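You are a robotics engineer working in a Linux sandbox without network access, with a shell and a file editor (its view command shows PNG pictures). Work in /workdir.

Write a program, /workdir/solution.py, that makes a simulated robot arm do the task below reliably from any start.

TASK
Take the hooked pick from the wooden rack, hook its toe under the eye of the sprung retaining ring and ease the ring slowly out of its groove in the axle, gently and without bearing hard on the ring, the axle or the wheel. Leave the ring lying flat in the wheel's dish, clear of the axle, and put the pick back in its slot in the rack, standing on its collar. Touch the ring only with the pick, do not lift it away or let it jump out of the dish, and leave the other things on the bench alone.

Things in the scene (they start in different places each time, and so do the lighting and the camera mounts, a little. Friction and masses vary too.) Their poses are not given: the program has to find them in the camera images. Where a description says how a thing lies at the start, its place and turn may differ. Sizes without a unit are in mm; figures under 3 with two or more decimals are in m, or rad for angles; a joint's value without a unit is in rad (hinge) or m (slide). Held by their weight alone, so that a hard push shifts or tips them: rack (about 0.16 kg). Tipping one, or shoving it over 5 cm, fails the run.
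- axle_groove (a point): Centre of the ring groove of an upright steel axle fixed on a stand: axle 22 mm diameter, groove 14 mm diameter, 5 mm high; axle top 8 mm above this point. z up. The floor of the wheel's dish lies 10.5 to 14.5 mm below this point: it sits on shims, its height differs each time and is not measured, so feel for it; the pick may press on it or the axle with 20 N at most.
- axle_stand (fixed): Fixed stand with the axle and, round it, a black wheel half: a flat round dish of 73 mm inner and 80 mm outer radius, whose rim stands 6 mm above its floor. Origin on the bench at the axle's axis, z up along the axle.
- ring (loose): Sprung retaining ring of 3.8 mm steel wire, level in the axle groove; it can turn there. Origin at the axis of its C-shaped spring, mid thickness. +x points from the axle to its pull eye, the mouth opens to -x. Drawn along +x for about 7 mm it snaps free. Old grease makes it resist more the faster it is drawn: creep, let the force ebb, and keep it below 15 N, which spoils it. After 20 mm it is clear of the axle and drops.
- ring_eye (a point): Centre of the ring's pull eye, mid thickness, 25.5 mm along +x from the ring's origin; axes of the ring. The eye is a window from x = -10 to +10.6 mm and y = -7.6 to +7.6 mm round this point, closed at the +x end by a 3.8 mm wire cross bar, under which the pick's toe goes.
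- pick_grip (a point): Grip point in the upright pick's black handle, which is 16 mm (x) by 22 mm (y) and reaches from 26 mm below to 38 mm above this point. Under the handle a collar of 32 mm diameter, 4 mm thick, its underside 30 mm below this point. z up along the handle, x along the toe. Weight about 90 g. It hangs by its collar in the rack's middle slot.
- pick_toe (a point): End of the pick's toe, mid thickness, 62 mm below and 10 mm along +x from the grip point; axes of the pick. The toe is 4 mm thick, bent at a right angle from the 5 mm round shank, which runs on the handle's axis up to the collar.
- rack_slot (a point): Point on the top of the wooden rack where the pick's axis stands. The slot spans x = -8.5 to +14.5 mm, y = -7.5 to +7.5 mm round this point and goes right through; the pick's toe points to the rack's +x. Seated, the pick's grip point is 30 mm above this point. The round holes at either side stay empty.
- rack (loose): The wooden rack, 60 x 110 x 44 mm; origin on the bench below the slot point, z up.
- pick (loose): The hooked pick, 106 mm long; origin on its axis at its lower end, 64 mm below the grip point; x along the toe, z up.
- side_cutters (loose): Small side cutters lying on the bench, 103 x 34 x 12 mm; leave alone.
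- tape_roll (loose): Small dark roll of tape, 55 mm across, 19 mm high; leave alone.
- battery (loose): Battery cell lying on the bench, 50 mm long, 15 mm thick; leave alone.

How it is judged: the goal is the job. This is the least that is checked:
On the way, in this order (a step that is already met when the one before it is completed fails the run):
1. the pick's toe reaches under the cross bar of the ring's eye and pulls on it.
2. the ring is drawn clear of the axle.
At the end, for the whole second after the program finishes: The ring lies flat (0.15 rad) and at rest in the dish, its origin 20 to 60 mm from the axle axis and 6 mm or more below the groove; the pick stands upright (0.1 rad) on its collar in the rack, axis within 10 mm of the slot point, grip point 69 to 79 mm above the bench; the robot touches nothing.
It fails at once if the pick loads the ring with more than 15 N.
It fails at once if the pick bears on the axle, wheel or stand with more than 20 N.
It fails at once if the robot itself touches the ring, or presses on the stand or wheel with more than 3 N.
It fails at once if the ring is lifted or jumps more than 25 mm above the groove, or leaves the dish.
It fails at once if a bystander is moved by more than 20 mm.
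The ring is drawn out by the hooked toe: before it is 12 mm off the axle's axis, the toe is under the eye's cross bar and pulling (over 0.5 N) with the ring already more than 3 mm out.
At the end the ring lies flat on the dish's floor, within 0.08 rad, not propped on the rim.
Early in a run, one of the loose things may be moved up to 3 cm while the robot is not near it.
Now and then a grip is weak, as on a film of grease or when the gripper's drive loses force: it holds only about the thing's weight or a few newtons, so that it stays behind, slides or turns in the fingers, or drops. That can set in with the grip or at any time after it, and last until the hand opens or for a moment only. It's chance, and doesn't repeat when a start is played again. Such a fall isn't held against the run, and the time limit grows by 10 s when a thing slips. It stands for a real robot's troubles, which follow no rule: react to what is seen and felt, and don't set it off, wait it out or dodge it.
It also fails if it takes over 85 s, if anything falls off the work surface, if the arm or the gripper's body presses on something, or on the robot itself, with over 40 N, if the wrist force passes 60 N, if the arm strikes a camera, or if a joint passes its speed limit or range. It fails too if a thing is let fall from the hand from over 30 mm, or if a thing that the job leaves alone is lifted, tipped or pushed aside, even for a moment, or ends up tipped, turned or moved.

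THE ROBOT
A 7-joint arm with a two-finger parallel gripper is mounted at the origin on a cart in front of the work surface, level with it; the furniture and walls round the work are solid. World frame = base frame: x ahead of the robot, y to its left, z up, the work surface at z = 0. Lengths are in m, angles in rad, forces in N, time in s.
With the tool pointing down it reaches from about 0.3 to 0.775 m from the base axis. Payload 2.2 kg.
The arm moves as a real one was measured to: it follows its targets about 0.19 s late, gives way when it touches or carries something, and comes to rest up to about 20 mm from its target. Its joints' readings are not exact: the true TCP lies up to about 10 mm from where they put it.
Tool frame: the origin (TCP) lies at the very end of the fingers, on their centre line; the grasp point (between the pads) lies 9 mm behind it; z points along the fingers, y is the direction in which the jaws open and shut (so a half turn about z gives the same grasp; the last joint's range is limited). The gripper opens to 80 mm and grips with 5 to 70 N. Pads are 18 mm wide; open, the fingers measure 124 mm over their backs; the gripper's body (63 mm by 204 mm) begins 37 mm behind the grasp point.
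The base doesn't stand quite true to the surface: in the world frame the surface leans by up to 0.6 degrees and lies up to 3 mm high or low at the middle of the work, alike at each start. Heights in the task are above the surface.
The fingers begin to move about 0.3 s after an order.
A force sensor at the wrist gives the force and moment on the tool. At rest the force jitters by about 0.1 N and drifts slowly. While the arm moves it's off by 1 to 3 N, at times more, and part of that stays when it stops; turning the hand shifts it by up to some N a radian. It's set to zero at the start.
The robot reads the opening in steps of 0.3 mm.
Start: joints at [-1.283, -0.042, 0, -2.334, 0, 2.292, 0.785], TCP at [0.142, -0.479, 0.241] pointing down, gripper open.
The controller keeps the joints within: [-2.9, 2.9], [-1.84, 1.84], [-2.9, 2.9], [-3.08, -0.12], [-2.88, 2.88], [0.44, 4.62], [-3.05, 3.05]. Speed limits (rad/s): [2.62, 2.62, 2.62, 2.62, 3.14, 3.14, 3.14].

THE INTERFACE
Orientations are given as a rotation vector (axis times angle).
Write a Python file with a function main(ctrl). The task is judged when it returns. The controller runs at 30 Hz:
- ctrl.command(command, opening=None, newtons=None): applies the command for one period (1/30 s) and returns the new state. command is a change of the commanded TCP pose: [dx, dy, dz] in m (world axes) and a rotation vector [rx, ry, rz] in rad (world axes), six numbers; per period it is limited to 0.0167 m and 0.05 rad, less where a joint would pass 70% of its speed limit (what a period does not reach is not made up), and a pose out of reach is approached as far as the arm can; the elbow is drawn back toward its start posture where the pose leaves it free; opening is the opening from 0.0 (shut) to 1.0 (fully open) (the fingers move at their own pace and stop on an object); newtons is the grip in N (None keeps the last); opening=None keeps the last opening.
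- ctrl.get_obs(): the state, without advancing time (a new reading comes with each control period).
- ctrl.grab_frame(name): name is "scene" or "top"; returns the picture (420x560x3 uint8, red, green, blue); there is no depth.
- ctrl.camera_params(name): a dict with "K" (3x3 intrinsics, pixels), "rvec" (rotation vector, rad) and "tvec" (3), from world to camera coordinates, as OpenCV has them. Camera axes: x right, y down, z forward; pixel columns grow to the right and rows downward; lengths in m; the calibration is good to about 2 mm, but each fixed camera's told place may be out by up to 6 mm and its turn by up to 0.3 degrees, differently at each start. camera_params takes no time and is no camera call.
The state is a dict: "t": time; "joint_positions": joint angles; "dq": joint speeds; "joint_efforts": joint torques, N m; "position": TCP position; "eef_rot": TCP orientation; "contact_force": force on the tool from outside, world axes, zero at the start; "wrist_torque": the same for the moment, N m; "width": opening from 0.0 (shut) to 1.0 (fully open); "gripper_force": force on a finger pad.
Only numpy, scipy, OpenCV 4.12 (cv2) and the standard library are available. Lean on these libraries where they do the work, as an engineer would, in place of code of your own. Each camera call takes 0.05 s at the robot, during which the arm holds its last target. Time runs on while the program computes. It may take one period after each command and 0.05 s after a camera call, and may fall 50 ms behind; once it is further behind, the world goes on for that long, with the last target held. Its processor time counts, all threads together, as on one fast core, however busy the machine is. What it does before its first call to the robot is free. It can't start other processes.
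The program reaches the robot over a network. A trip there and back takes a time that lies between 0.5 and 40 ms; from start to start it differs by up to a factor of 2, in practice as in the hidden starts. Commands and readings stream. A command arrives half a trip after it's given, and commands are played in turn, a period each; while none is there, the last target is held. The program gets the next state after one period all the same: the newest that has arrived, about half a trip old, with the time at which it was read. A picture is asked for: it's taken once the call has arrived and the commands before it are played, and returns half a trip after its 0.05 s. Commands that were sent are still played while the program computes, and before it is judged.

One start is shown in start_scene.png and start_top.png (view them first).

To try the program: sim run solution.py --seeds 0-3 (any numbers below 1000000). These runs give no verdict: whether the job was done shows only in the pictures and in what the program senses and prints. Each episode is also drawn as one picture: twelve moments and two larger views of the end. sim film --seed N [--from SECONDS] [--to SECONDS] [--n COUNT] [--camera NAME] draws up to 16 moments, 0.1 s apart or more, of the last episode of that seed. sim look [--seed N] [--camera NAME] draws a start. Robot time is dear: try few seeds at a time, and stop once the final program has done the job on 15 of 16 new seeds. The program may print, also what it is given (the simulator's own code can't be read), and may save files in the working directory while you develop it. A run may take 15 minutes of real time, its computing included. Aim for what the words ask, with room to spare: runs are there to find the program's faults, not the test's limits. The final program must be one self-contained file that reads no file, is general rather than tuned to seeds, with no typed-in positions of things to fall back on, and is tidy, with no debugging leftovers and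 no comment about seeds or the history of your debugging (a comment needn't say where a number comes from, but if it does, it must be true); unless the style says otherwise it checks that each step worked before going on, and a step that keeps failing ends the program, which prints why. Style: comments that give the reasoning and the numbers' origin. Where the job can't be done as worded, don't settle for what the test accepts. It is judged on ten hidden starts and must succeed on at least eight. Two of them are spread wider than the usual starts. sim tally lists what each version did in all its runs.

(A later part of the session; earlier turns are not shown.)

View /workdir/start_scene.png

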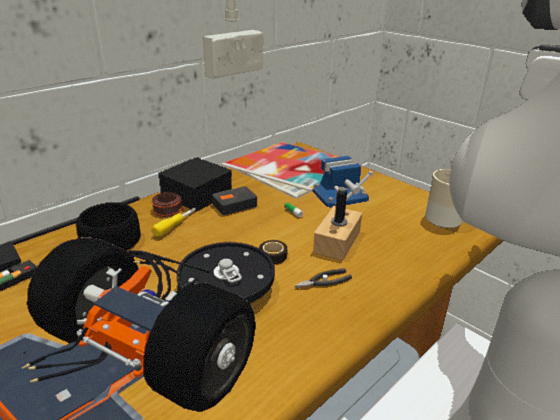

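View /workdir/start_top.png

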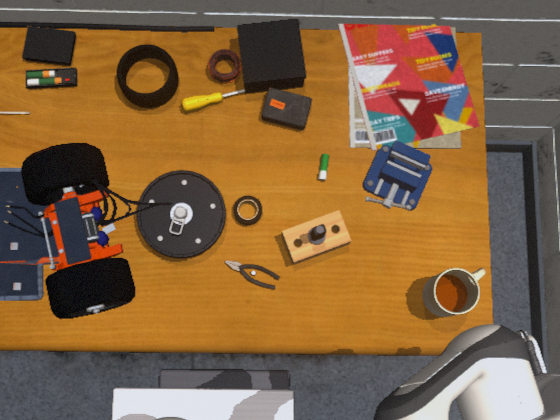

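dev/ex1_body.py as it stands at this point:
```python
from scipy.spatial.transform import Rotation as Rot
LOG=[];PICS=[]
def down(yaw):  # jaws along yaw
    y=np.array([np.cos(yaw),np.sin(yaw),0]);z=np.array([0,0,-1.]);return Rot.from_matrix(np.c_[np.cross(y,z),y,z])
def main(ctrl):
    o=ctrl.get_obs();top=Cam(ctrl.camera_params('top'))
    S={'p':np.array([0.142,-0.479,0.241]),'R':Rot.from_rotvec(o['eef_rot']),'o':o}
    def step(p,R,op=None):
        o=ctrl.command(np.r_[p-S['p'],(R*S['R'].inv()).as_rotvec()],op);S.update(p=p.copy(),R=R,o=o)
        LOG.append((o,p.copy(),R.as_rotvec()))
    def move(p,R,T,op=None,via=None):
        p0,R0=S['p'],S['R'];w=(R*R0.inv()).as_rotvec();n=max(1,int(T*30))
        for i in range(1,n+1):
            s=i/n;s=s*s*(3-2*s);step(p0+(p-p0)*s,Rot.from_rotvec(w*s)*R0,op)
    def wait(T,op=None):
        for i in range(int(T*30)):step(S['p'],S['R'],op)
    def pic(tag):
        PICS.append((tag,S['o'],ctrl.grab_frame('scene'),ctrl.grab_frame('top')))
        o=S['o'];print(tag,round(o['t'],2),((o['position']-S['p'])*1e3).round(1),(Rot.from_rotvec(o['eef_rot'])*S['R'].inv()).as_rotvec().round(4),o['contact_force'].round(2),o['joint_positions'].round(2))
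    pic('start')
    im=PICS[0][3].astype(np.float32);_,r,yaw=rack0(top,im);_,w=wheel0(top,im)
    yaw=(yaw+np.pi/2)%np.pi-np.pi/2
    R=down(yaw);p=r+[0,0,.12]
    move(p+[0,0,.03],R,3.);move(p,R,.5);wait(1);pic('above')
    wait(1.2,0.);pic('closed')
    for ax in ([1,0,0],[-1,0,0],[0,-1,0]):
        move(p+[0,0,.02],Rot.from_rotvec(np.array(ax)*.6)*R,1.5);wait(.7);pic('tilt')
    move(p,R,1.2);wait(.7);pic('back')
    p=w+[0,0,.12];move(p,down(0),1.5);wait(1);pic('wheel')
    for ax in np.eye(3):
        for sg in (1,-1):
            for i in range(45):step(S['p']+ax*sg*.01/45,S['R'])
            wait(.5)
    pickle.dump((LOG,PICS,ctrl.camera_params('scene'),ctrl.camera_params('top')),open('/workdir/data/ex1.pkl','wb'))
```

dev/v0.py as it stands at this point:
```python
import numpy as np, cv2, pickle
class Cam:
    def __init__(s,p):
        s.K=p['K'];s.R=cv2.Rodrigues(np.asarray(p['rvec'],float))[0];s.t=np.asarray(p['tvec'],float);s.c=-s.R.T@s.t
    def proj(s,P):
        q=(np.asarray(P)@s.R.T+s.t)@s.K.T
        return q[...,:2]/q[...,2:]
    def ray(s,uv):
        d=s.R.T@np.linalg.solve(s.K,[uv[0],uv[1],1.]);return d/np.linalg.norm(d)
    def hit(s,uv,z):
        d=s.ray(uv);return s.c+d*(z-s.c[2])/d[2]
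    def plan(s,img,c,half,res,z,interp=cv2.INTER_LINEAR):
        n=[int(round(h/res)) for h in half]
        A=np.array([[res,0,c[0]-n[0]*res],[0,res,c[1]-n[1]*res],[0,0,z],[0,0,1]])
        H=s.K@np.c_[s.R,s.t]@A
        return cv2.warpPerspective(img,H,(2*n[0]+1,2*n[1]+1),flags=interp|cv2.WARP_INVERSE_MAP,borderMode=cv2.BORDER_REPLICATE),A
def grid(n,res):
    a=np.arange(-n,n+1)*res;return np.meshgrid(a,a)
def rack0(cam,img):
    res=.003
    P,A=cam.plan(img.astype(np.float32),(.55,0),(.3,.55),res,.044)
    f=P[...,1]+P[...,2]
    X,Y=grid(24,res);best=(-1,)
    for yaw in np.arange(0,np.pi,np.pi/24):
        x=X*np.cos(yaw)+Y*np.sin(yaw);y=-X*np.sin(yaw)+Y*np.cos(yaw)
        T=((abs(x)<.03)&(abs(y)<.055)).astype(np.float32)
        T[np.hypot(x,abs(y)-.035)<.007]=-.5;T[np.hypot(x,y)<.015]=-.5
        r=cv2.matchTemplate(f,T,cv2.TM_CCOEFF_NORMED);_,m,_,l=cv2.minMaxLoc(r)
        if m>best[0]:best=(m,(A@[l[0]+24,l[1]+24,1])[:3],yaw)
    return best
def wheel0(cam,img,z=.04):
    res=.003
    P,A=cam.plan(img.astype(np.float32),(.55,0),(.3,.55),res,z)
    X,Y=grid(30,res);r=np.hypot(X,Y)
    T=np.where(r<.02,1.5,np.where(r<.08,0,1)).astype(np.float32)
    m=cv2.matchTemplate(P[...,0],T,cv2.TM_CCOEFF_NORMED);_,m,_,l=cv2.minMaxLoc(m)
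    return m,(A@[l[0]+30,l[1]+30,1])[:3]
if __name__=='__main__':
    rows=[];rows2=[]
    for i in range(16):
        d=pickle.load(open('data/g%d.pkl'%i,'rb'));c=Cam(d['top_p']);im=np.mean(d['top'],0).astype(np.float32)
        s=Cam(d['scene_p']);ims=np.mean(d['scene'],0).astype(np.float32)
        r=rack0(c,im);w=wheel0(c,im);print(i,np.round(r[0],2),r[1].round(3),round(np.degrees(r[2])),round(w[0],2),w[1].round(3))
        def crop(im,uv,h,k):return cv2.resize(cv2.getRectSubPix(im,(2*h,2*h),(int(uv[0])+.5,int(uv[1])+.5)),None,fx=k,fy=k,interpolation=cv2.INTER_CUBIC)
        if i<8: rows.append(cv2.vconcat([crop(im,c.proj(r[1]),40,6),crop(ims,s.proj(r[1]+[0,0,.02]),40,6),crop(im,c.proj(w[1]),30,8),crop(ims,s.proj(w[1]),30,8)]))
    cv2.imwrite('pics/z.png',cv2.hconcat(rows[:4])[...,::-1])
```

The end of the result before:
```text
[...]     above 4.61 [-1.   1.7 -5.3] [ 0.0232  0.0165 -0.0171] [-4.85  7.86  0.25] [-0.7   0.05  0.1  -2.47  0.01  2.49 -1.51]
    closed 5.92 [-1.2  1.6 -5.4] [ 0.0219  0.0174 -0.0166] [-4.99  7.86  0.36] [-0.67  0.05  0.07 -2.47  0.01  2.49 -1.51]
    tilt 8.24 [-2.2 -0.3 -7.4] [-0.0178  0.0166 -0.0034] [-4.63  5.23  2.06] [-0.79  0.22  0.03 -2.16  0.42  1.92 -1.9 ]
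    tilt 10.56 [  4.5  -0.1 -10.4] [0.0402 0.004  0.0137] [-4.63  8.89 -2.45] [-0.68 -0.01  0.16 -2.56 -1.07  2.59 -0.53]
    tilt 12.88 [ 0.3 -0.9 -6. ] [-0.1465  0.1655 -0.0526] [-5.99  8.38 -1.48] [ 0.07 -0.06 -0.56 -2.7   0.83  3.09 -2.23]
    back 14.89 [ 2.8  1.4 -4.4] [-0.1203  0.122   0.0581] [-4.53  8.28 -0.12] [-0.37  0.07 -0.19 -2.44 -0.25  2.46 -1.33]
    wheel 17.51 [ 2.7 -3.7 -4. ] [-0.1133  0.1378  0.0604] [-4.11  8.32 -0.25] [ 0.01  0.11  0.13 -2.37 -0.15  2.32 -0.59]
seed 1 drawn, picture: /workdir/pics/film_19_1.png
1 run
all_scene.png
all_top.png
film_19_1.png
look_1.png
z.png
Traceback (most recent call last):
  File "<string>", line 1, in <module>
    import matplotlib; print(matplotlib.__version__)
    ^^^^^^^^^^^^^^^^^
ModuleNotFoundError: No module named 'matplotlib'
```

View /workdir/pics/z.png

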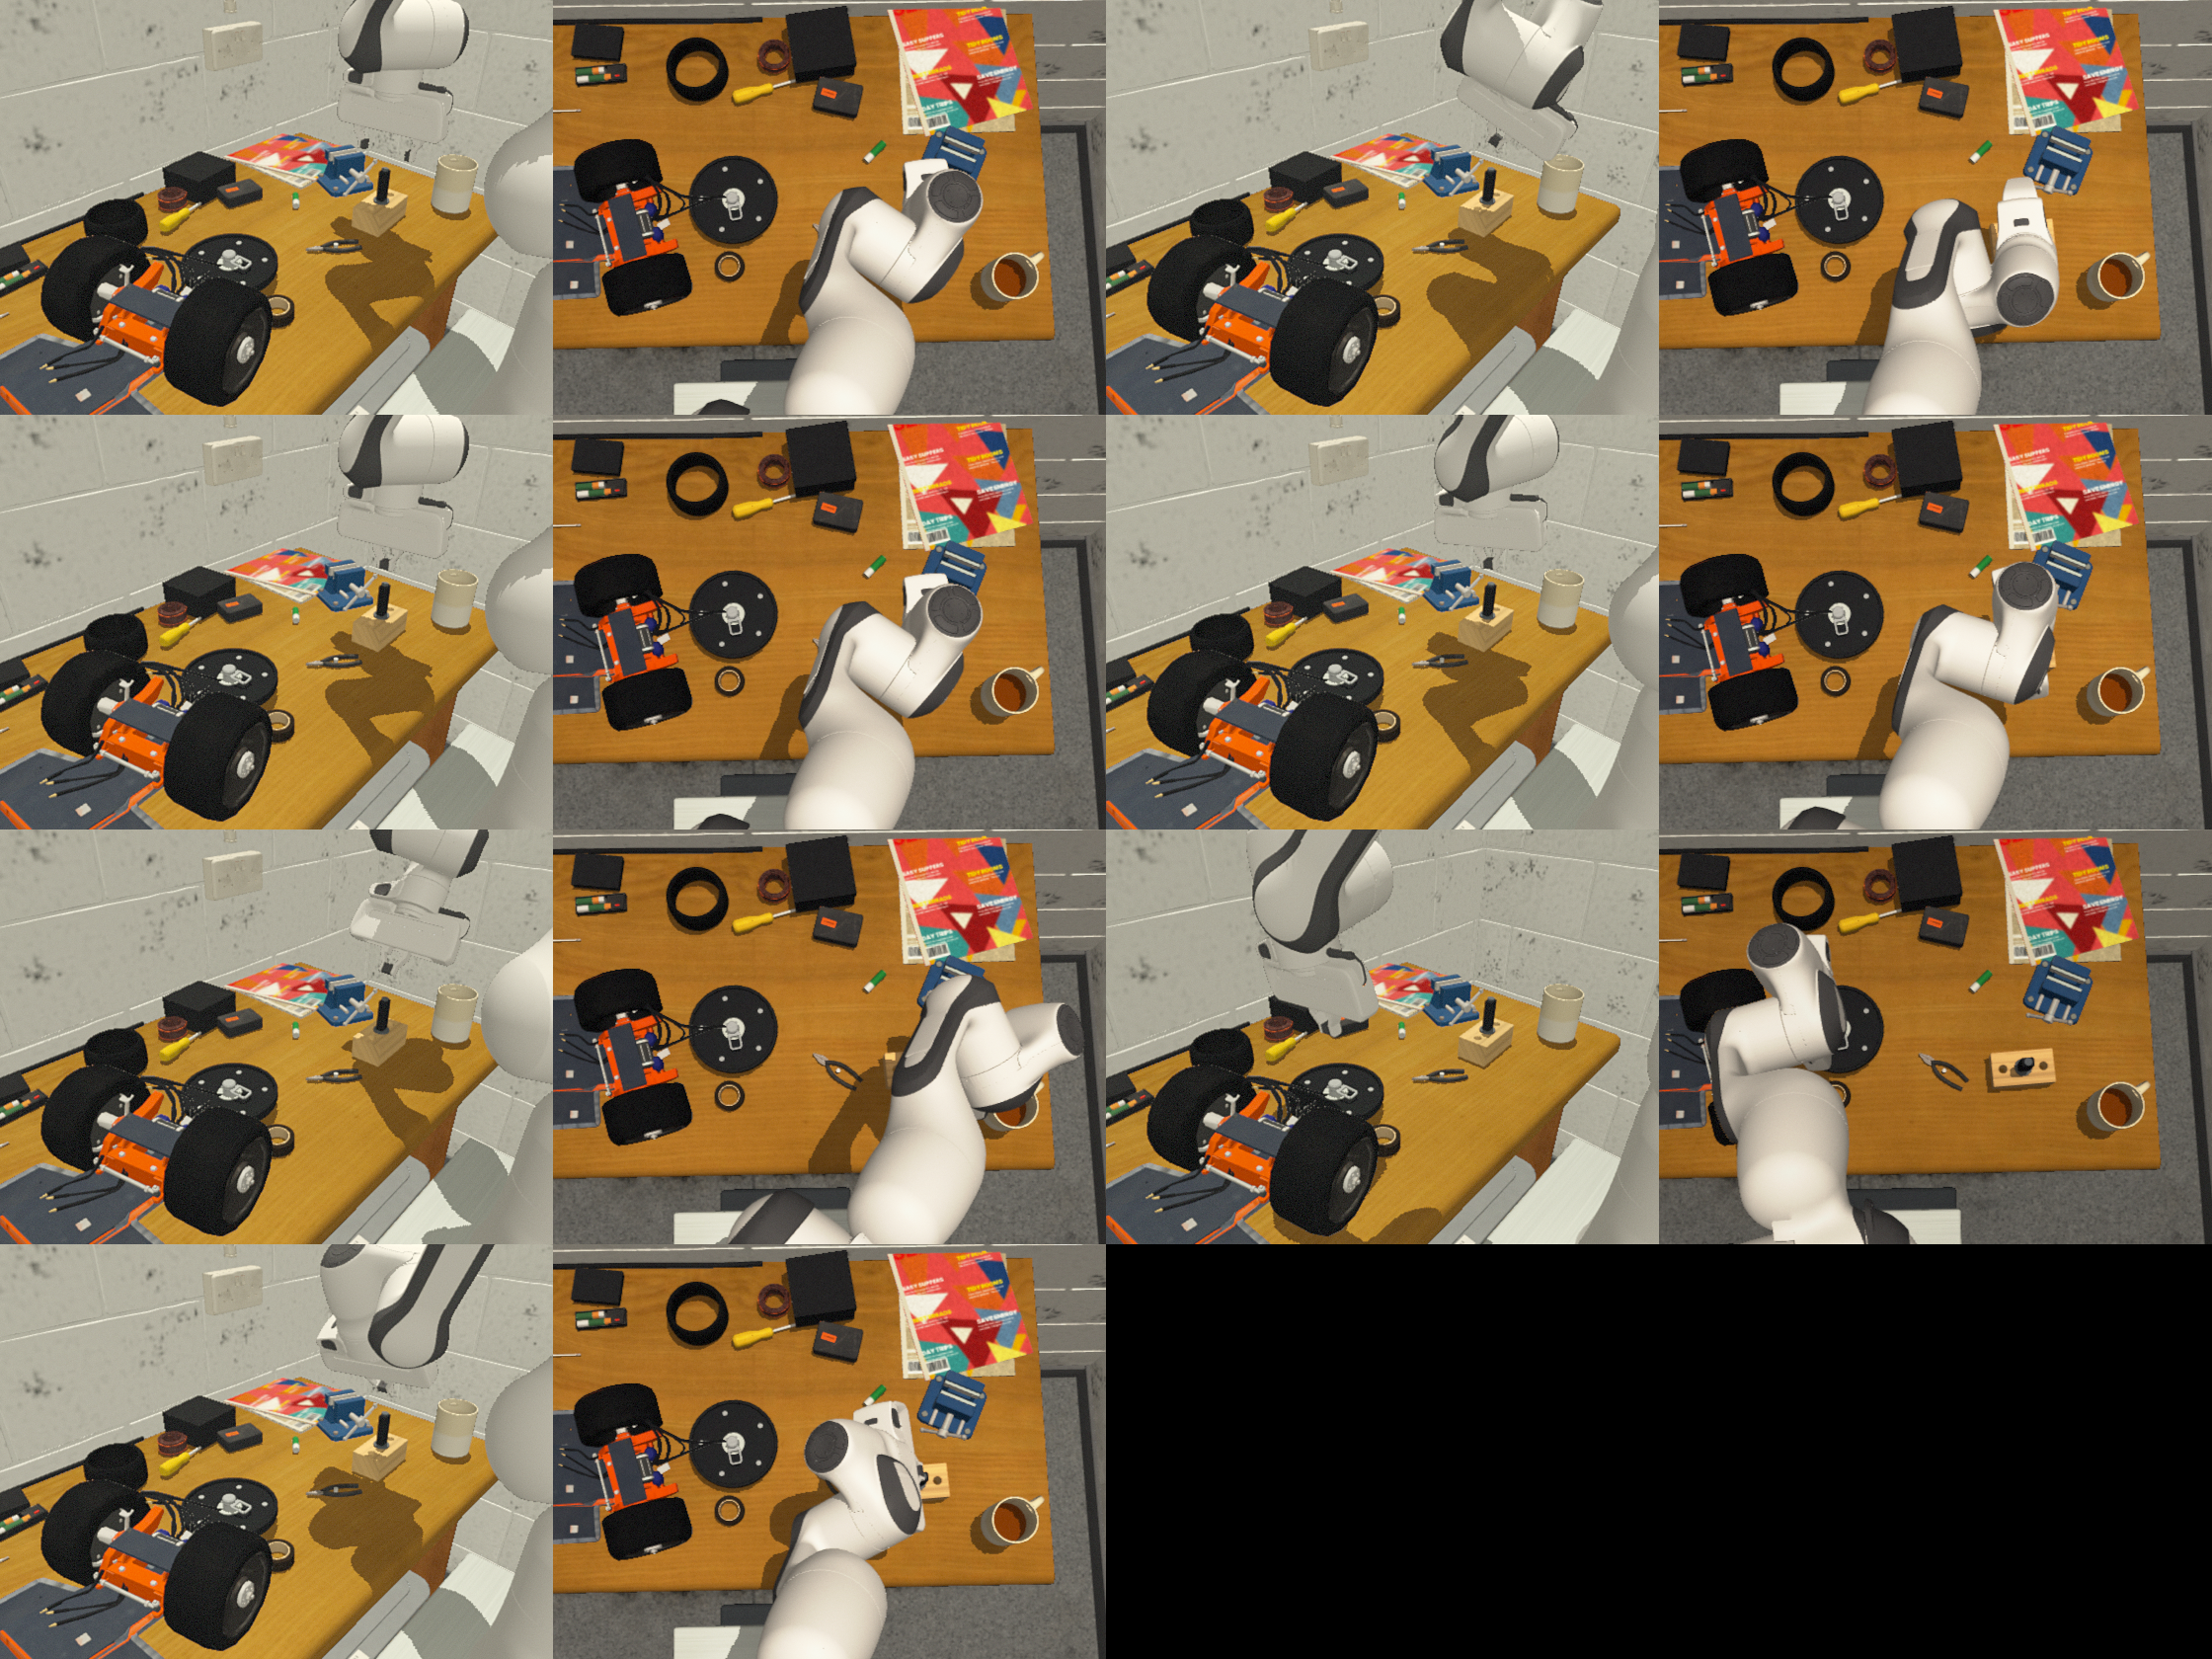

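```bash
cd /workdir; cat > dev/plot.py <<'E'
import numpy as np,cv2
def plot(t,panels,fn,W=1700,H=230,marks=()):
    out=[];cols=[(0,0,220),(0,150,0),(220,0,0),(0,140,200),(160,0,160),(150,150,0),(0,0,0)]
    t=np.asarray(t)
    for name,Y in panels:
        Y=np.asarray(Y,float).reshape(len(t),-1);im=np.full((H,W,3),255,np.uint8);lo,hi=np.nanmin(Y),np.nanmax(Y)+1e-9
        fx=lambda v:60+(v-t[0])/(t[-1]-t[0])*(W-70);fy=lambda v:H-15-(v-lo)/(hi-lo)*(H-30)
        st=10**np.floor(np.log10((hi-lo)/3));st*=5 if (hi-lo)/st>20 else 2 if (hi-lo)/st>9 else 1
        for v in np.arange(np.ceil(lo/st)*st,hi,st):
            cv2.line(im,(60,int(fy(v))),(W,int(fy(v))),(225,)*3);cv2.putText(im,'%.4g'%v,(2,int(fy(v))+4),0,.4,(0,0,0))
        for v in np.arange(np.ceil(t[0]),t[-1],1 if t[-1]-t[0]<45 else 2):
            cv2.line(im,(int(fx(v)),0),(int(fx(v)),H),(225,)*3);cv2.putText(im,'%g'%v,(int(fx(v)),H-2),0,.4,(0,0,0))
        for k in range(Y.shape[1]):cv2.polylines(im,[np.c_[fx(t),fy(Y[:,k])].astype(np.int32)],False,cols[k%7],1,cv2.LINE_AA)
        cv2.putText(im,name,(70,14),0,.5,(0,0,0));out.append(im)
    cv2.imwrite(fn,cv2.vconcat(out))
E
python3 -c "
import sys;sys.path.insert(0,'dev')
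from plot import *;from v0 import Cam
import pickle
from scipy.spatial.transform import Rotation as Rot
L,P,sp,tp=pickle.load(open('data/ex1.pkl','rb'))
L=[l for l in L if l[0]['t']>17.2]
t=[l[0]['t'] for l in L];p=np.array([l[0]['position'] for l in L]);c=np.array([l[1] for l in L])
r=np.array([(Rot.from_rotvec(l[0]['eef_rot'])*Rot.from_rotvec(L[0][0]['eef_rot']).inv()).as_rotvec() for l in L])
q=np.array([l[0]['joint_positions'] for l in L])
plot(t,[('pos',np.c_[p-p[0],c-c[0]]*1e3),('rot',r*1e3),('q',(q-q[0])*1e3),('F',[l[0]['contact_force']-L[0][0]['contact_force'] for l in L]),('T',[l[0]['wrist_torque']-L[0][0]['wrist_torque'] for l in L])],'pics/p.png',H=280)
L,P,sp,tp=pickle.load(open('data/ex1.pkl','rb'))
print([(round(l[0]['t'],2),round(l[0]['width'],2)) for l in L if 4.6<l[0]['t']<6][::2])
S,T=Cam(sp),Cam(tp)
def crop(im,uv,h,k):return cv2.resize(cv2.getRectSubPix(im,(2*h,2*h),(int(uv[0])+.5,int(uv[1])+.5)),None,fx=k,fy=k,interpolation=cv2.INTER_CUBIC)
cols=[]
for i in (1,2,7):
  o=P[i][1];R=Rot.from_rotvec(o['eef_rot'])
  cols.append(cv2.vconcat([crop(P[i][2],S.proj(o['position']),40,7),crop(P[i][3],T.proj(o['position']+R.apply([0,0,-.3])),56,5)]))
cv2.imwrite('pics/z.png',cv2.hconcat(cols)[...,::-1])
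"
```

View /workdir/pics/p.png

View /workdir/pics/z.png

```text
[(4.61, 1.0), (4.79, 1.0), (4.86, 1.0), (4.92, 1.0), (4.99, 1.0), (5.06, 0.99), (5.12, 0.93), (5.19, 0.85), (5.26, 0.77), (5.33, 0.69), (5.39, 0.61), (5.46, 0.53), (5.53, 0.44), (5.59, 0.36), (5.66, 0.28), (5.72, 0.2), (5.79, 0.11), (5.86, 0.03), (5.92, 0.01)]
```

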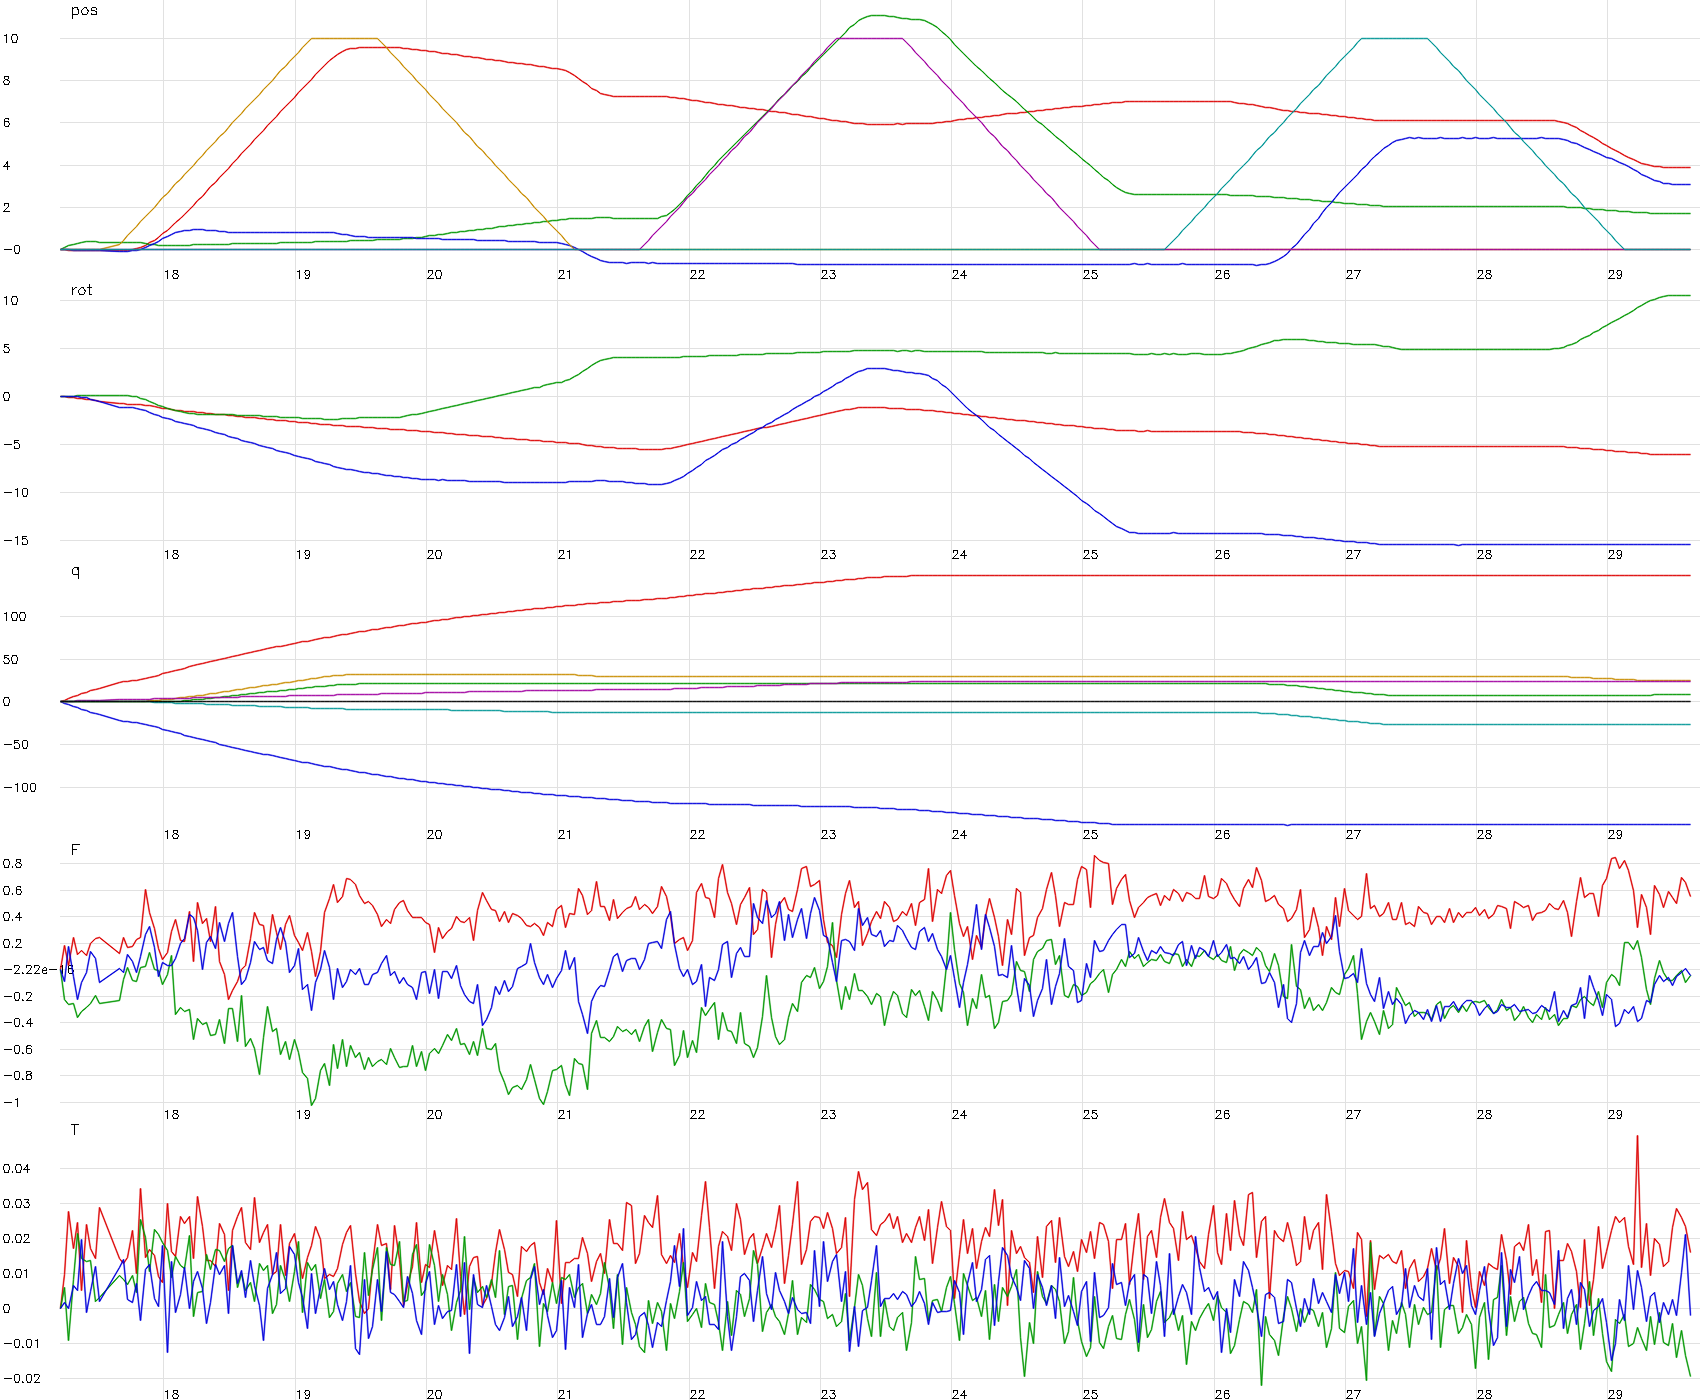

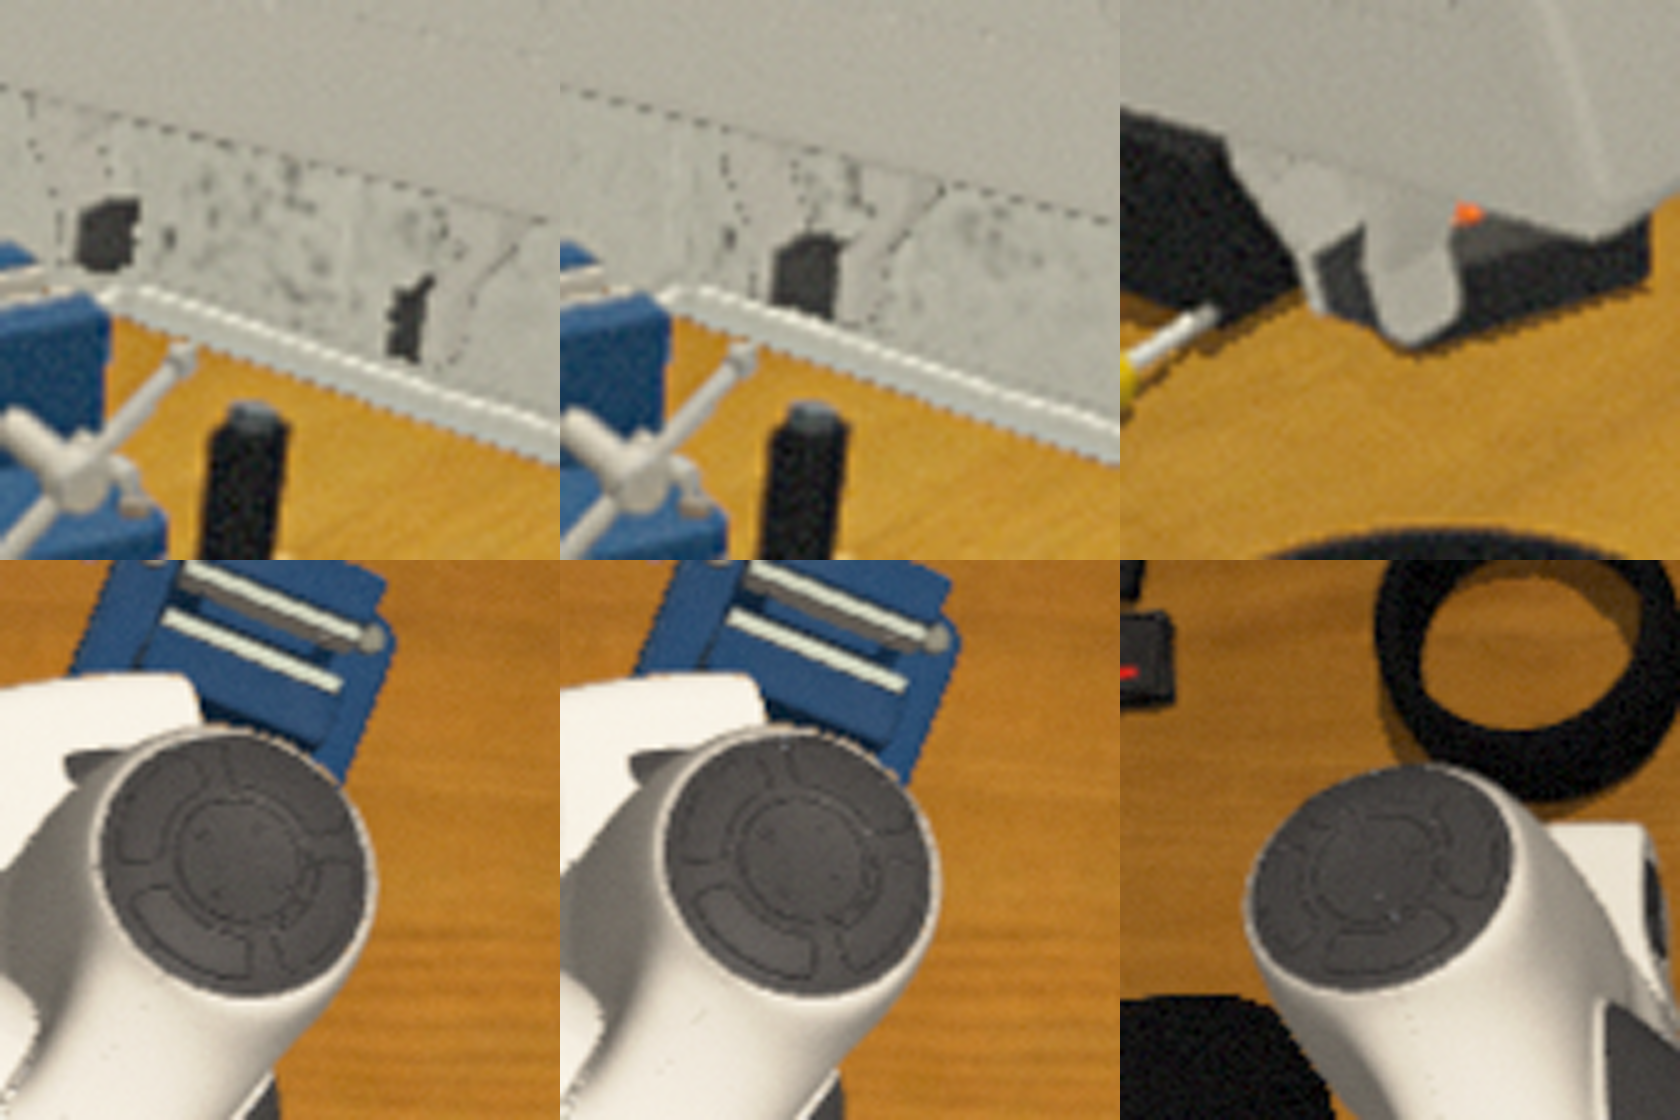

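```bash
cd /workdir; cat > dev/kin.py <<'E'
import numpy as np
from scipy.spatial.transform import Rotation as Rot
DH=[(0,.333,0),(0,0,-np.pi/2),(0,.316,np.pi/2),(.0825,0,np.pi/2),(-.0825,.384,-np.pi/2),(0,0,np.pi/2),(.088,0,np.pi/2)]
def frames(q):
    T=np.eye(4);out=[]
    for (a,d,al),th in zip(DH,q):
        c,s,ca,sa=np.cos(th),np.sin(th),np.cos(al),np.sin(al)
        T=T@np.array([[c,-s,0,a],[s*ca,c*ca,-sa,-d*sa],[s*sa,c*sa,ca,d*ca],[0,0,0,1]]);out.append(T)
    return out
def jac(q,p):
    F=frames(q);z=np.array([f[:3,2] for f in F]);o=np.array([f[:3,3] for f in F])
    return np.r_[np.cross(z,p-o).T,z.T]
E
python3 -c "
import sys;sys.path.insert(0,'dev')
from plot import *;from kin import *
import pickle
L,P,sp,tp=pickle.load(open('data/ex1.pkl','rb'))
for l in L[::150]:
  o=l[0];F=frames(o['joint_positions'])[-1];print(F[:3,:3].T@(o['position']-F[:3,3]),(Rot.from_matrix(F[:3,:3]).inv()*Rot.from_rotvec(o['eef_rot'])).as_rotvec())
def err(l,R0):
  o=l[0];J=jac(o['joint_positions'],o['position'])
  return np.linalg.pinv(J)@np.r_[l[1]-o['position'],(R0*Rot.from_rotvec(o['eef_rot']).inv()).as_rotvec()]
A=[l for l in L if l[0]['t']>17.2]
t=[l[0]['t'] for l in A];e=np.array([err(l,Rot.from_rotvec(A[0][0]['eef_rot'])) for l in A]);tau=np.array([l[0]['joint_efforts'] for l in A]);q=np.array([l[0]['joint_positions'] for l in A]);tau-=tau[0];q-=q[0];e-=e[0]
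plot(t,[('j%d e(mrad) tau*5 q'%(j+1),np.c_[e[:,j]*1e3,tau[:,j]*5,q[:,j]*1e3]) for j in (1,3,5)]+[('tau 1 3',tau[:,[0,2]]),('tau 5 6 7',tau[:,4:]),('q1357',np.gradient(q[:,[0,2,4,6]],axis=0)*30)],'pics/p.png')
A=[l for l in L if l[0]['t']<8.3]
t=[l[0]['t'] for l in A];e=np.array([err(l,Rot.from_rotvec(l[2])) for l in A]);tau=np.array([l[0]['joint_efforts'] for l in A]);dq=np.array([l[0]['dq'] for l in A])
plot(t,[('e',e*1e3),('dq',dq),('tau 1 3 5 7',tau[:,::2]),('F',[l[0]['contact_force'] for l in A]),('T',[l[0]['wrist_torque'] for l in A])],'pics/p2.png')
"
```

View /workdir/pics/p.png

View /workdir/pics/p2.png

```text
[-4.07105161e-16 -3.63704196e-16  2.19200000e-01] [ 2.26609886e-15 -1.78012479e-15 -7.85397007e-01]
[ 6.09903807e-16 -5.93659240e-17  2.19200000e-01] [-5.94561679e-16  1.70713967e-15 -7.85397007e-01]
[ 6.20360223e-16 -4.94063961e-17  2.19200000e-01] [-1.05383387e-15  1.53802782e-15 -7.85397007e-01]
[ 5.81539235e-16 -3.24865862e-16  2.19200000e-01] [-1.42409983e-16  1.67331730e-15 -7.85397007e-01]
[ 4.16882203e-16 -4.11902867e-16  2.19200000e-01] [ 2.63458469e-16  1.51666632e-15 -7.85397007e-01]
[ 3.62026470e-16 -4.71595635e-16  2.19200000e-01] [ 5.91001430e-16  1.36001534e-15 -7.85397007e-01]
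```

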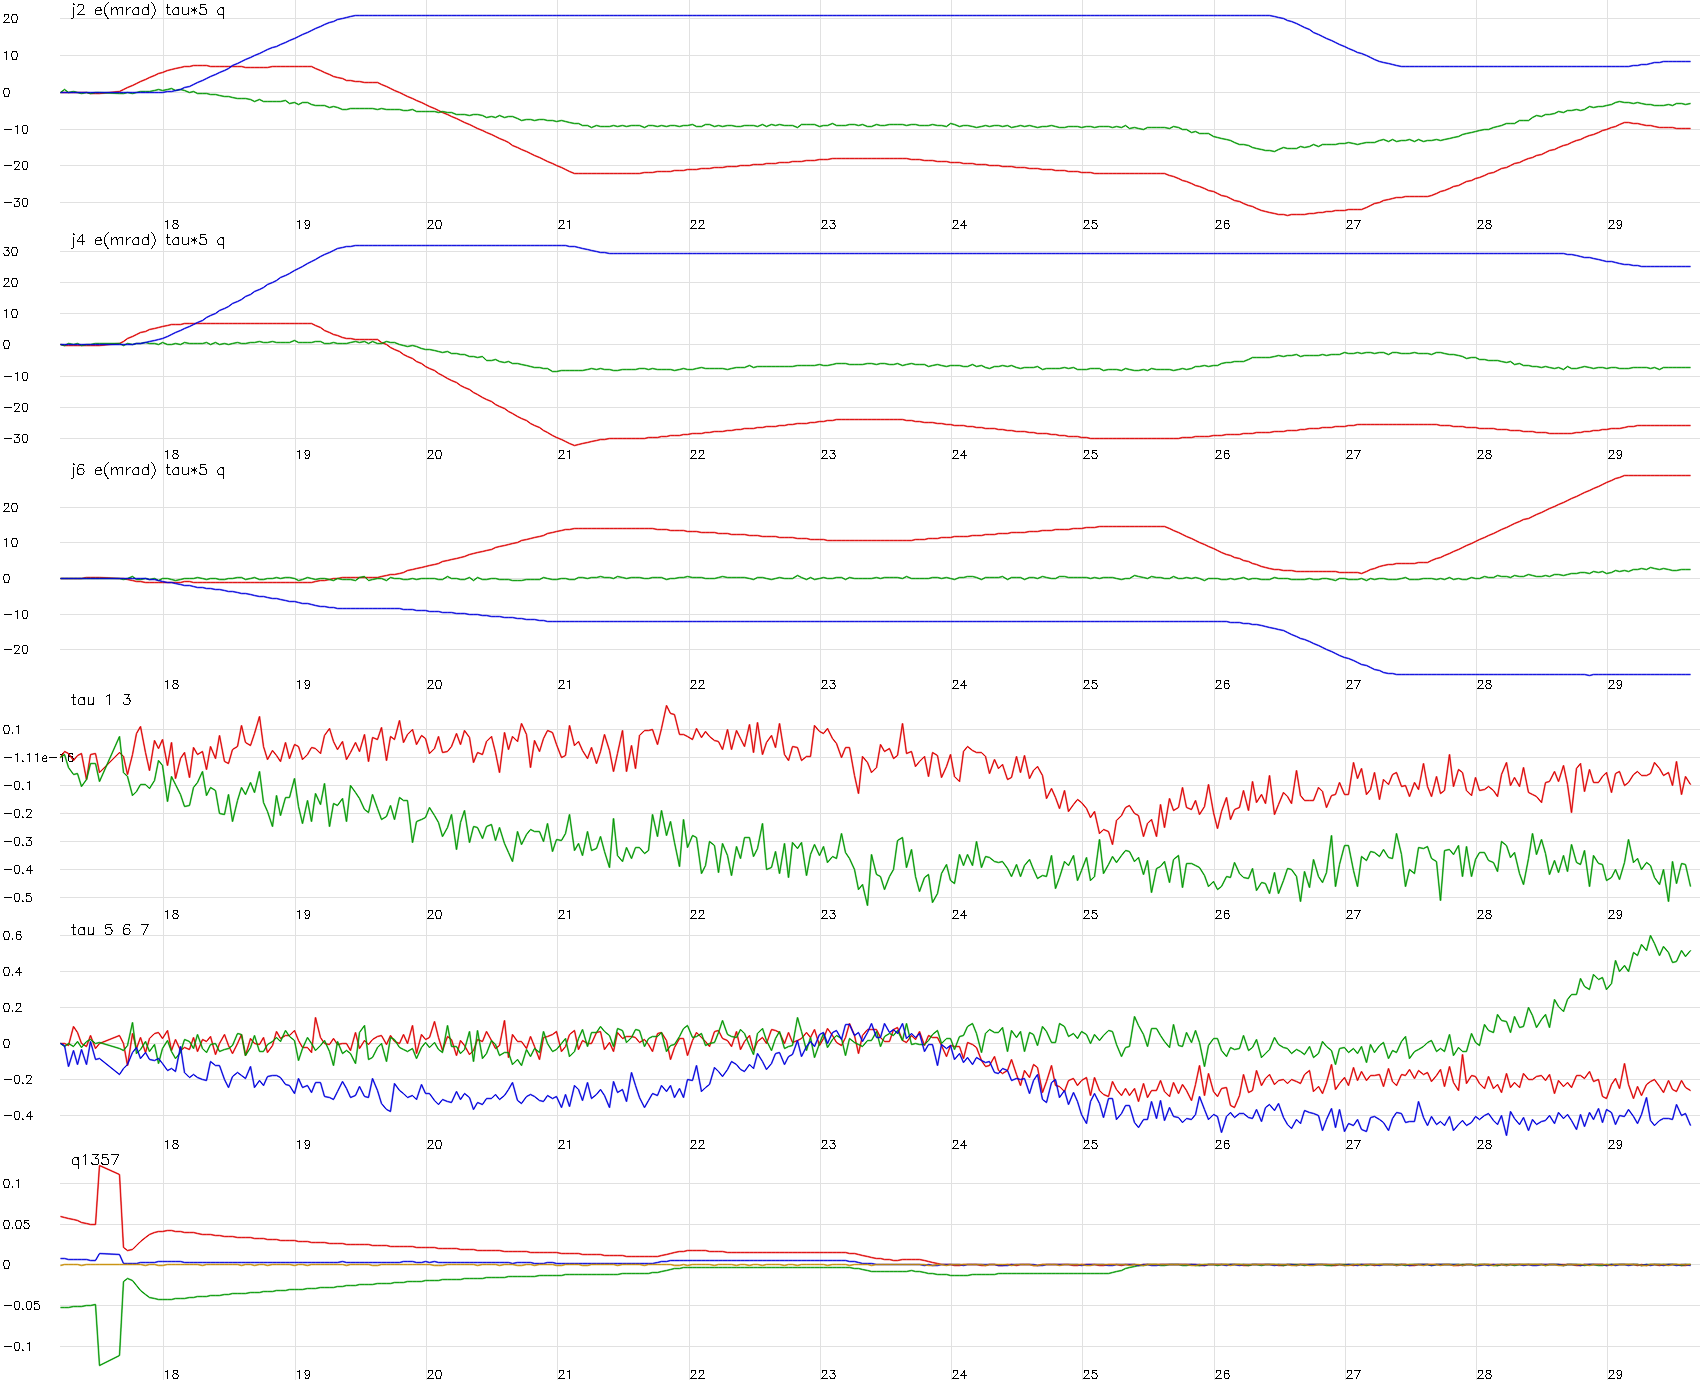

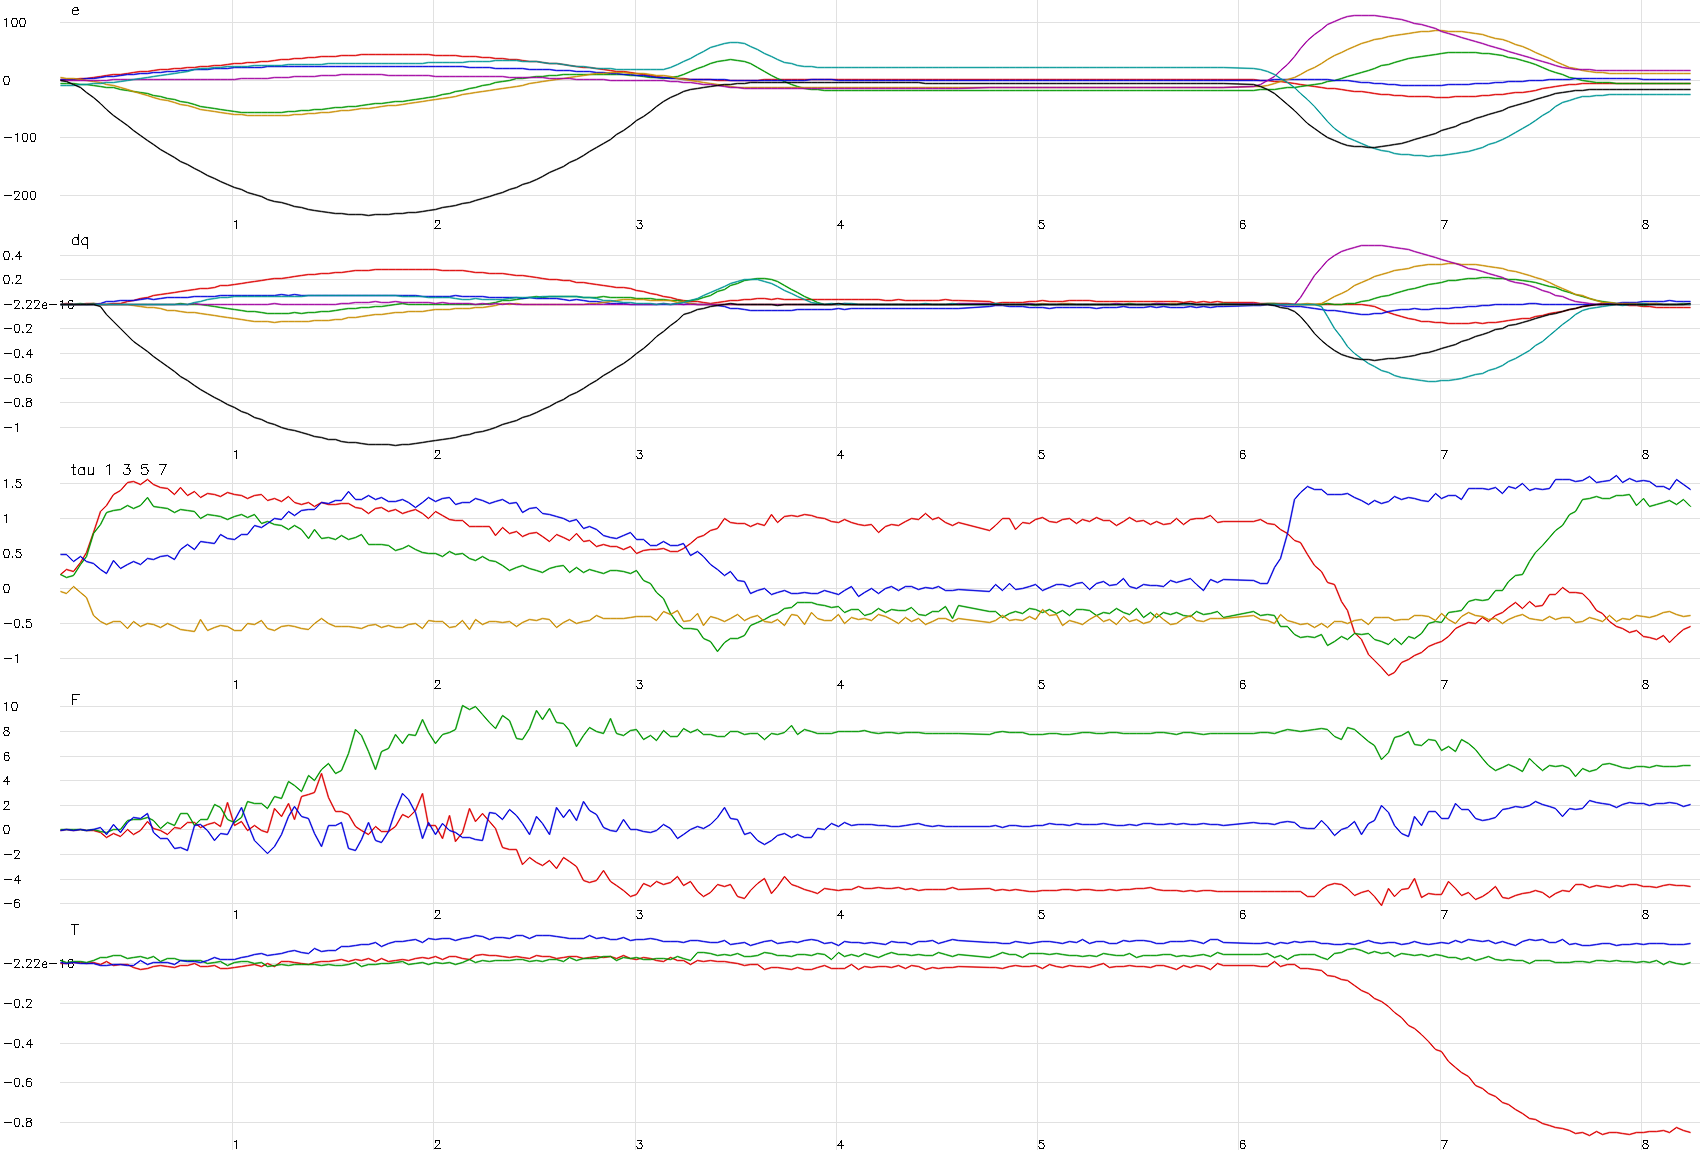

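```bash
cd /workdir; cat > dev/ident.py <<'E'
import sys;sys.path.insert(0,'dev')
from plot import *;from kin import *
import pickle
L,P,sp,tp=pickle.load(open('data/ex1.pkl','rb'))
def fk(q):
    F=frames(q)[-1];return F[:3,3]+.2192*F[:3,2],Rot.from_matrix(F[:3,:3])*Rot.from_rotvec([0,0,-np.pi/4])
q0=np.array([-1.283,-0.042,0,-2.334,0,2.292,0.785])
lim=np.array([2.62]*4+[3.14]*3)*.7/30
def qdes(k):
    q=q0.copy();out=[];pp=np.array([0.142,-0.479,0.241]);Rp=Rot.from_rotvec(P[0][1]['eef_rot'])
    for o,p,r in L:
        R=Rot.from_rotvec(r);w=(R*Rp.inv()).as_rotvec();w*=min(1,.05/(np.linalg.norm(w)+1e-12));x,Rx=fk(q);x=x+p-pp;Rx=Rot.from_rotvec(w)*Rx;pp,Rp=p,R
        qn=q.copy()
        for it in range(3):
            a,b=fk(qn);J=jac(qn,a);Ji=np.linalg.pinv(J)
            qn=qn+Ji@np.r_[x-a,(Rx*b.inv()).as_rotvec()]+(k*(np.eye(7)-Ji@J)@(q0-qn) if it==0 else 0)
        d=qn-q;q=q+d/max(1,np.max(abs(d)/lim));out.append(q)
    return np.array(out)
t=np.array([l[0]['t'] for l in L]);q=np.array([l[0]['joint_positions'] for l in L]);dq=np.array([l[0]['dq'] for l in L]);tau=np.array([l[0]['joint_efforts'] for l in L])
if __name__=='__main__':
  for k in (.005,.01,.012,.02):
    Q=qdes(k);print(k,np.sqrt(np.mean((Q[:-6]-q[6:])**2,0)).round(3))
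  Q=qdes(.01)
  plot(t,[('q%d'%(j+1),np.c_[Q[:,j],q[:,j]]) for j in (0,2,4,5)]+[('e',(Q[np.maximum(np.arange(len(t))-5,0)]-q))],'pics/p.png')
E
python3 dev/ident.py
```

View /workdir/pics/p.png

```text
0.005 [0.446 0.023 0.45  0.019 0.067 0.038 0.057]
0.01 [0.513 0.027 0.517 0.019 0.082 0.04  0.067]
0.012 [0.525 0.028 0.529 0.019 0.084 0.04  0.069]
0.02 [0.548 0.03  0.552 0.019 0.089 0.041 0.073]
```

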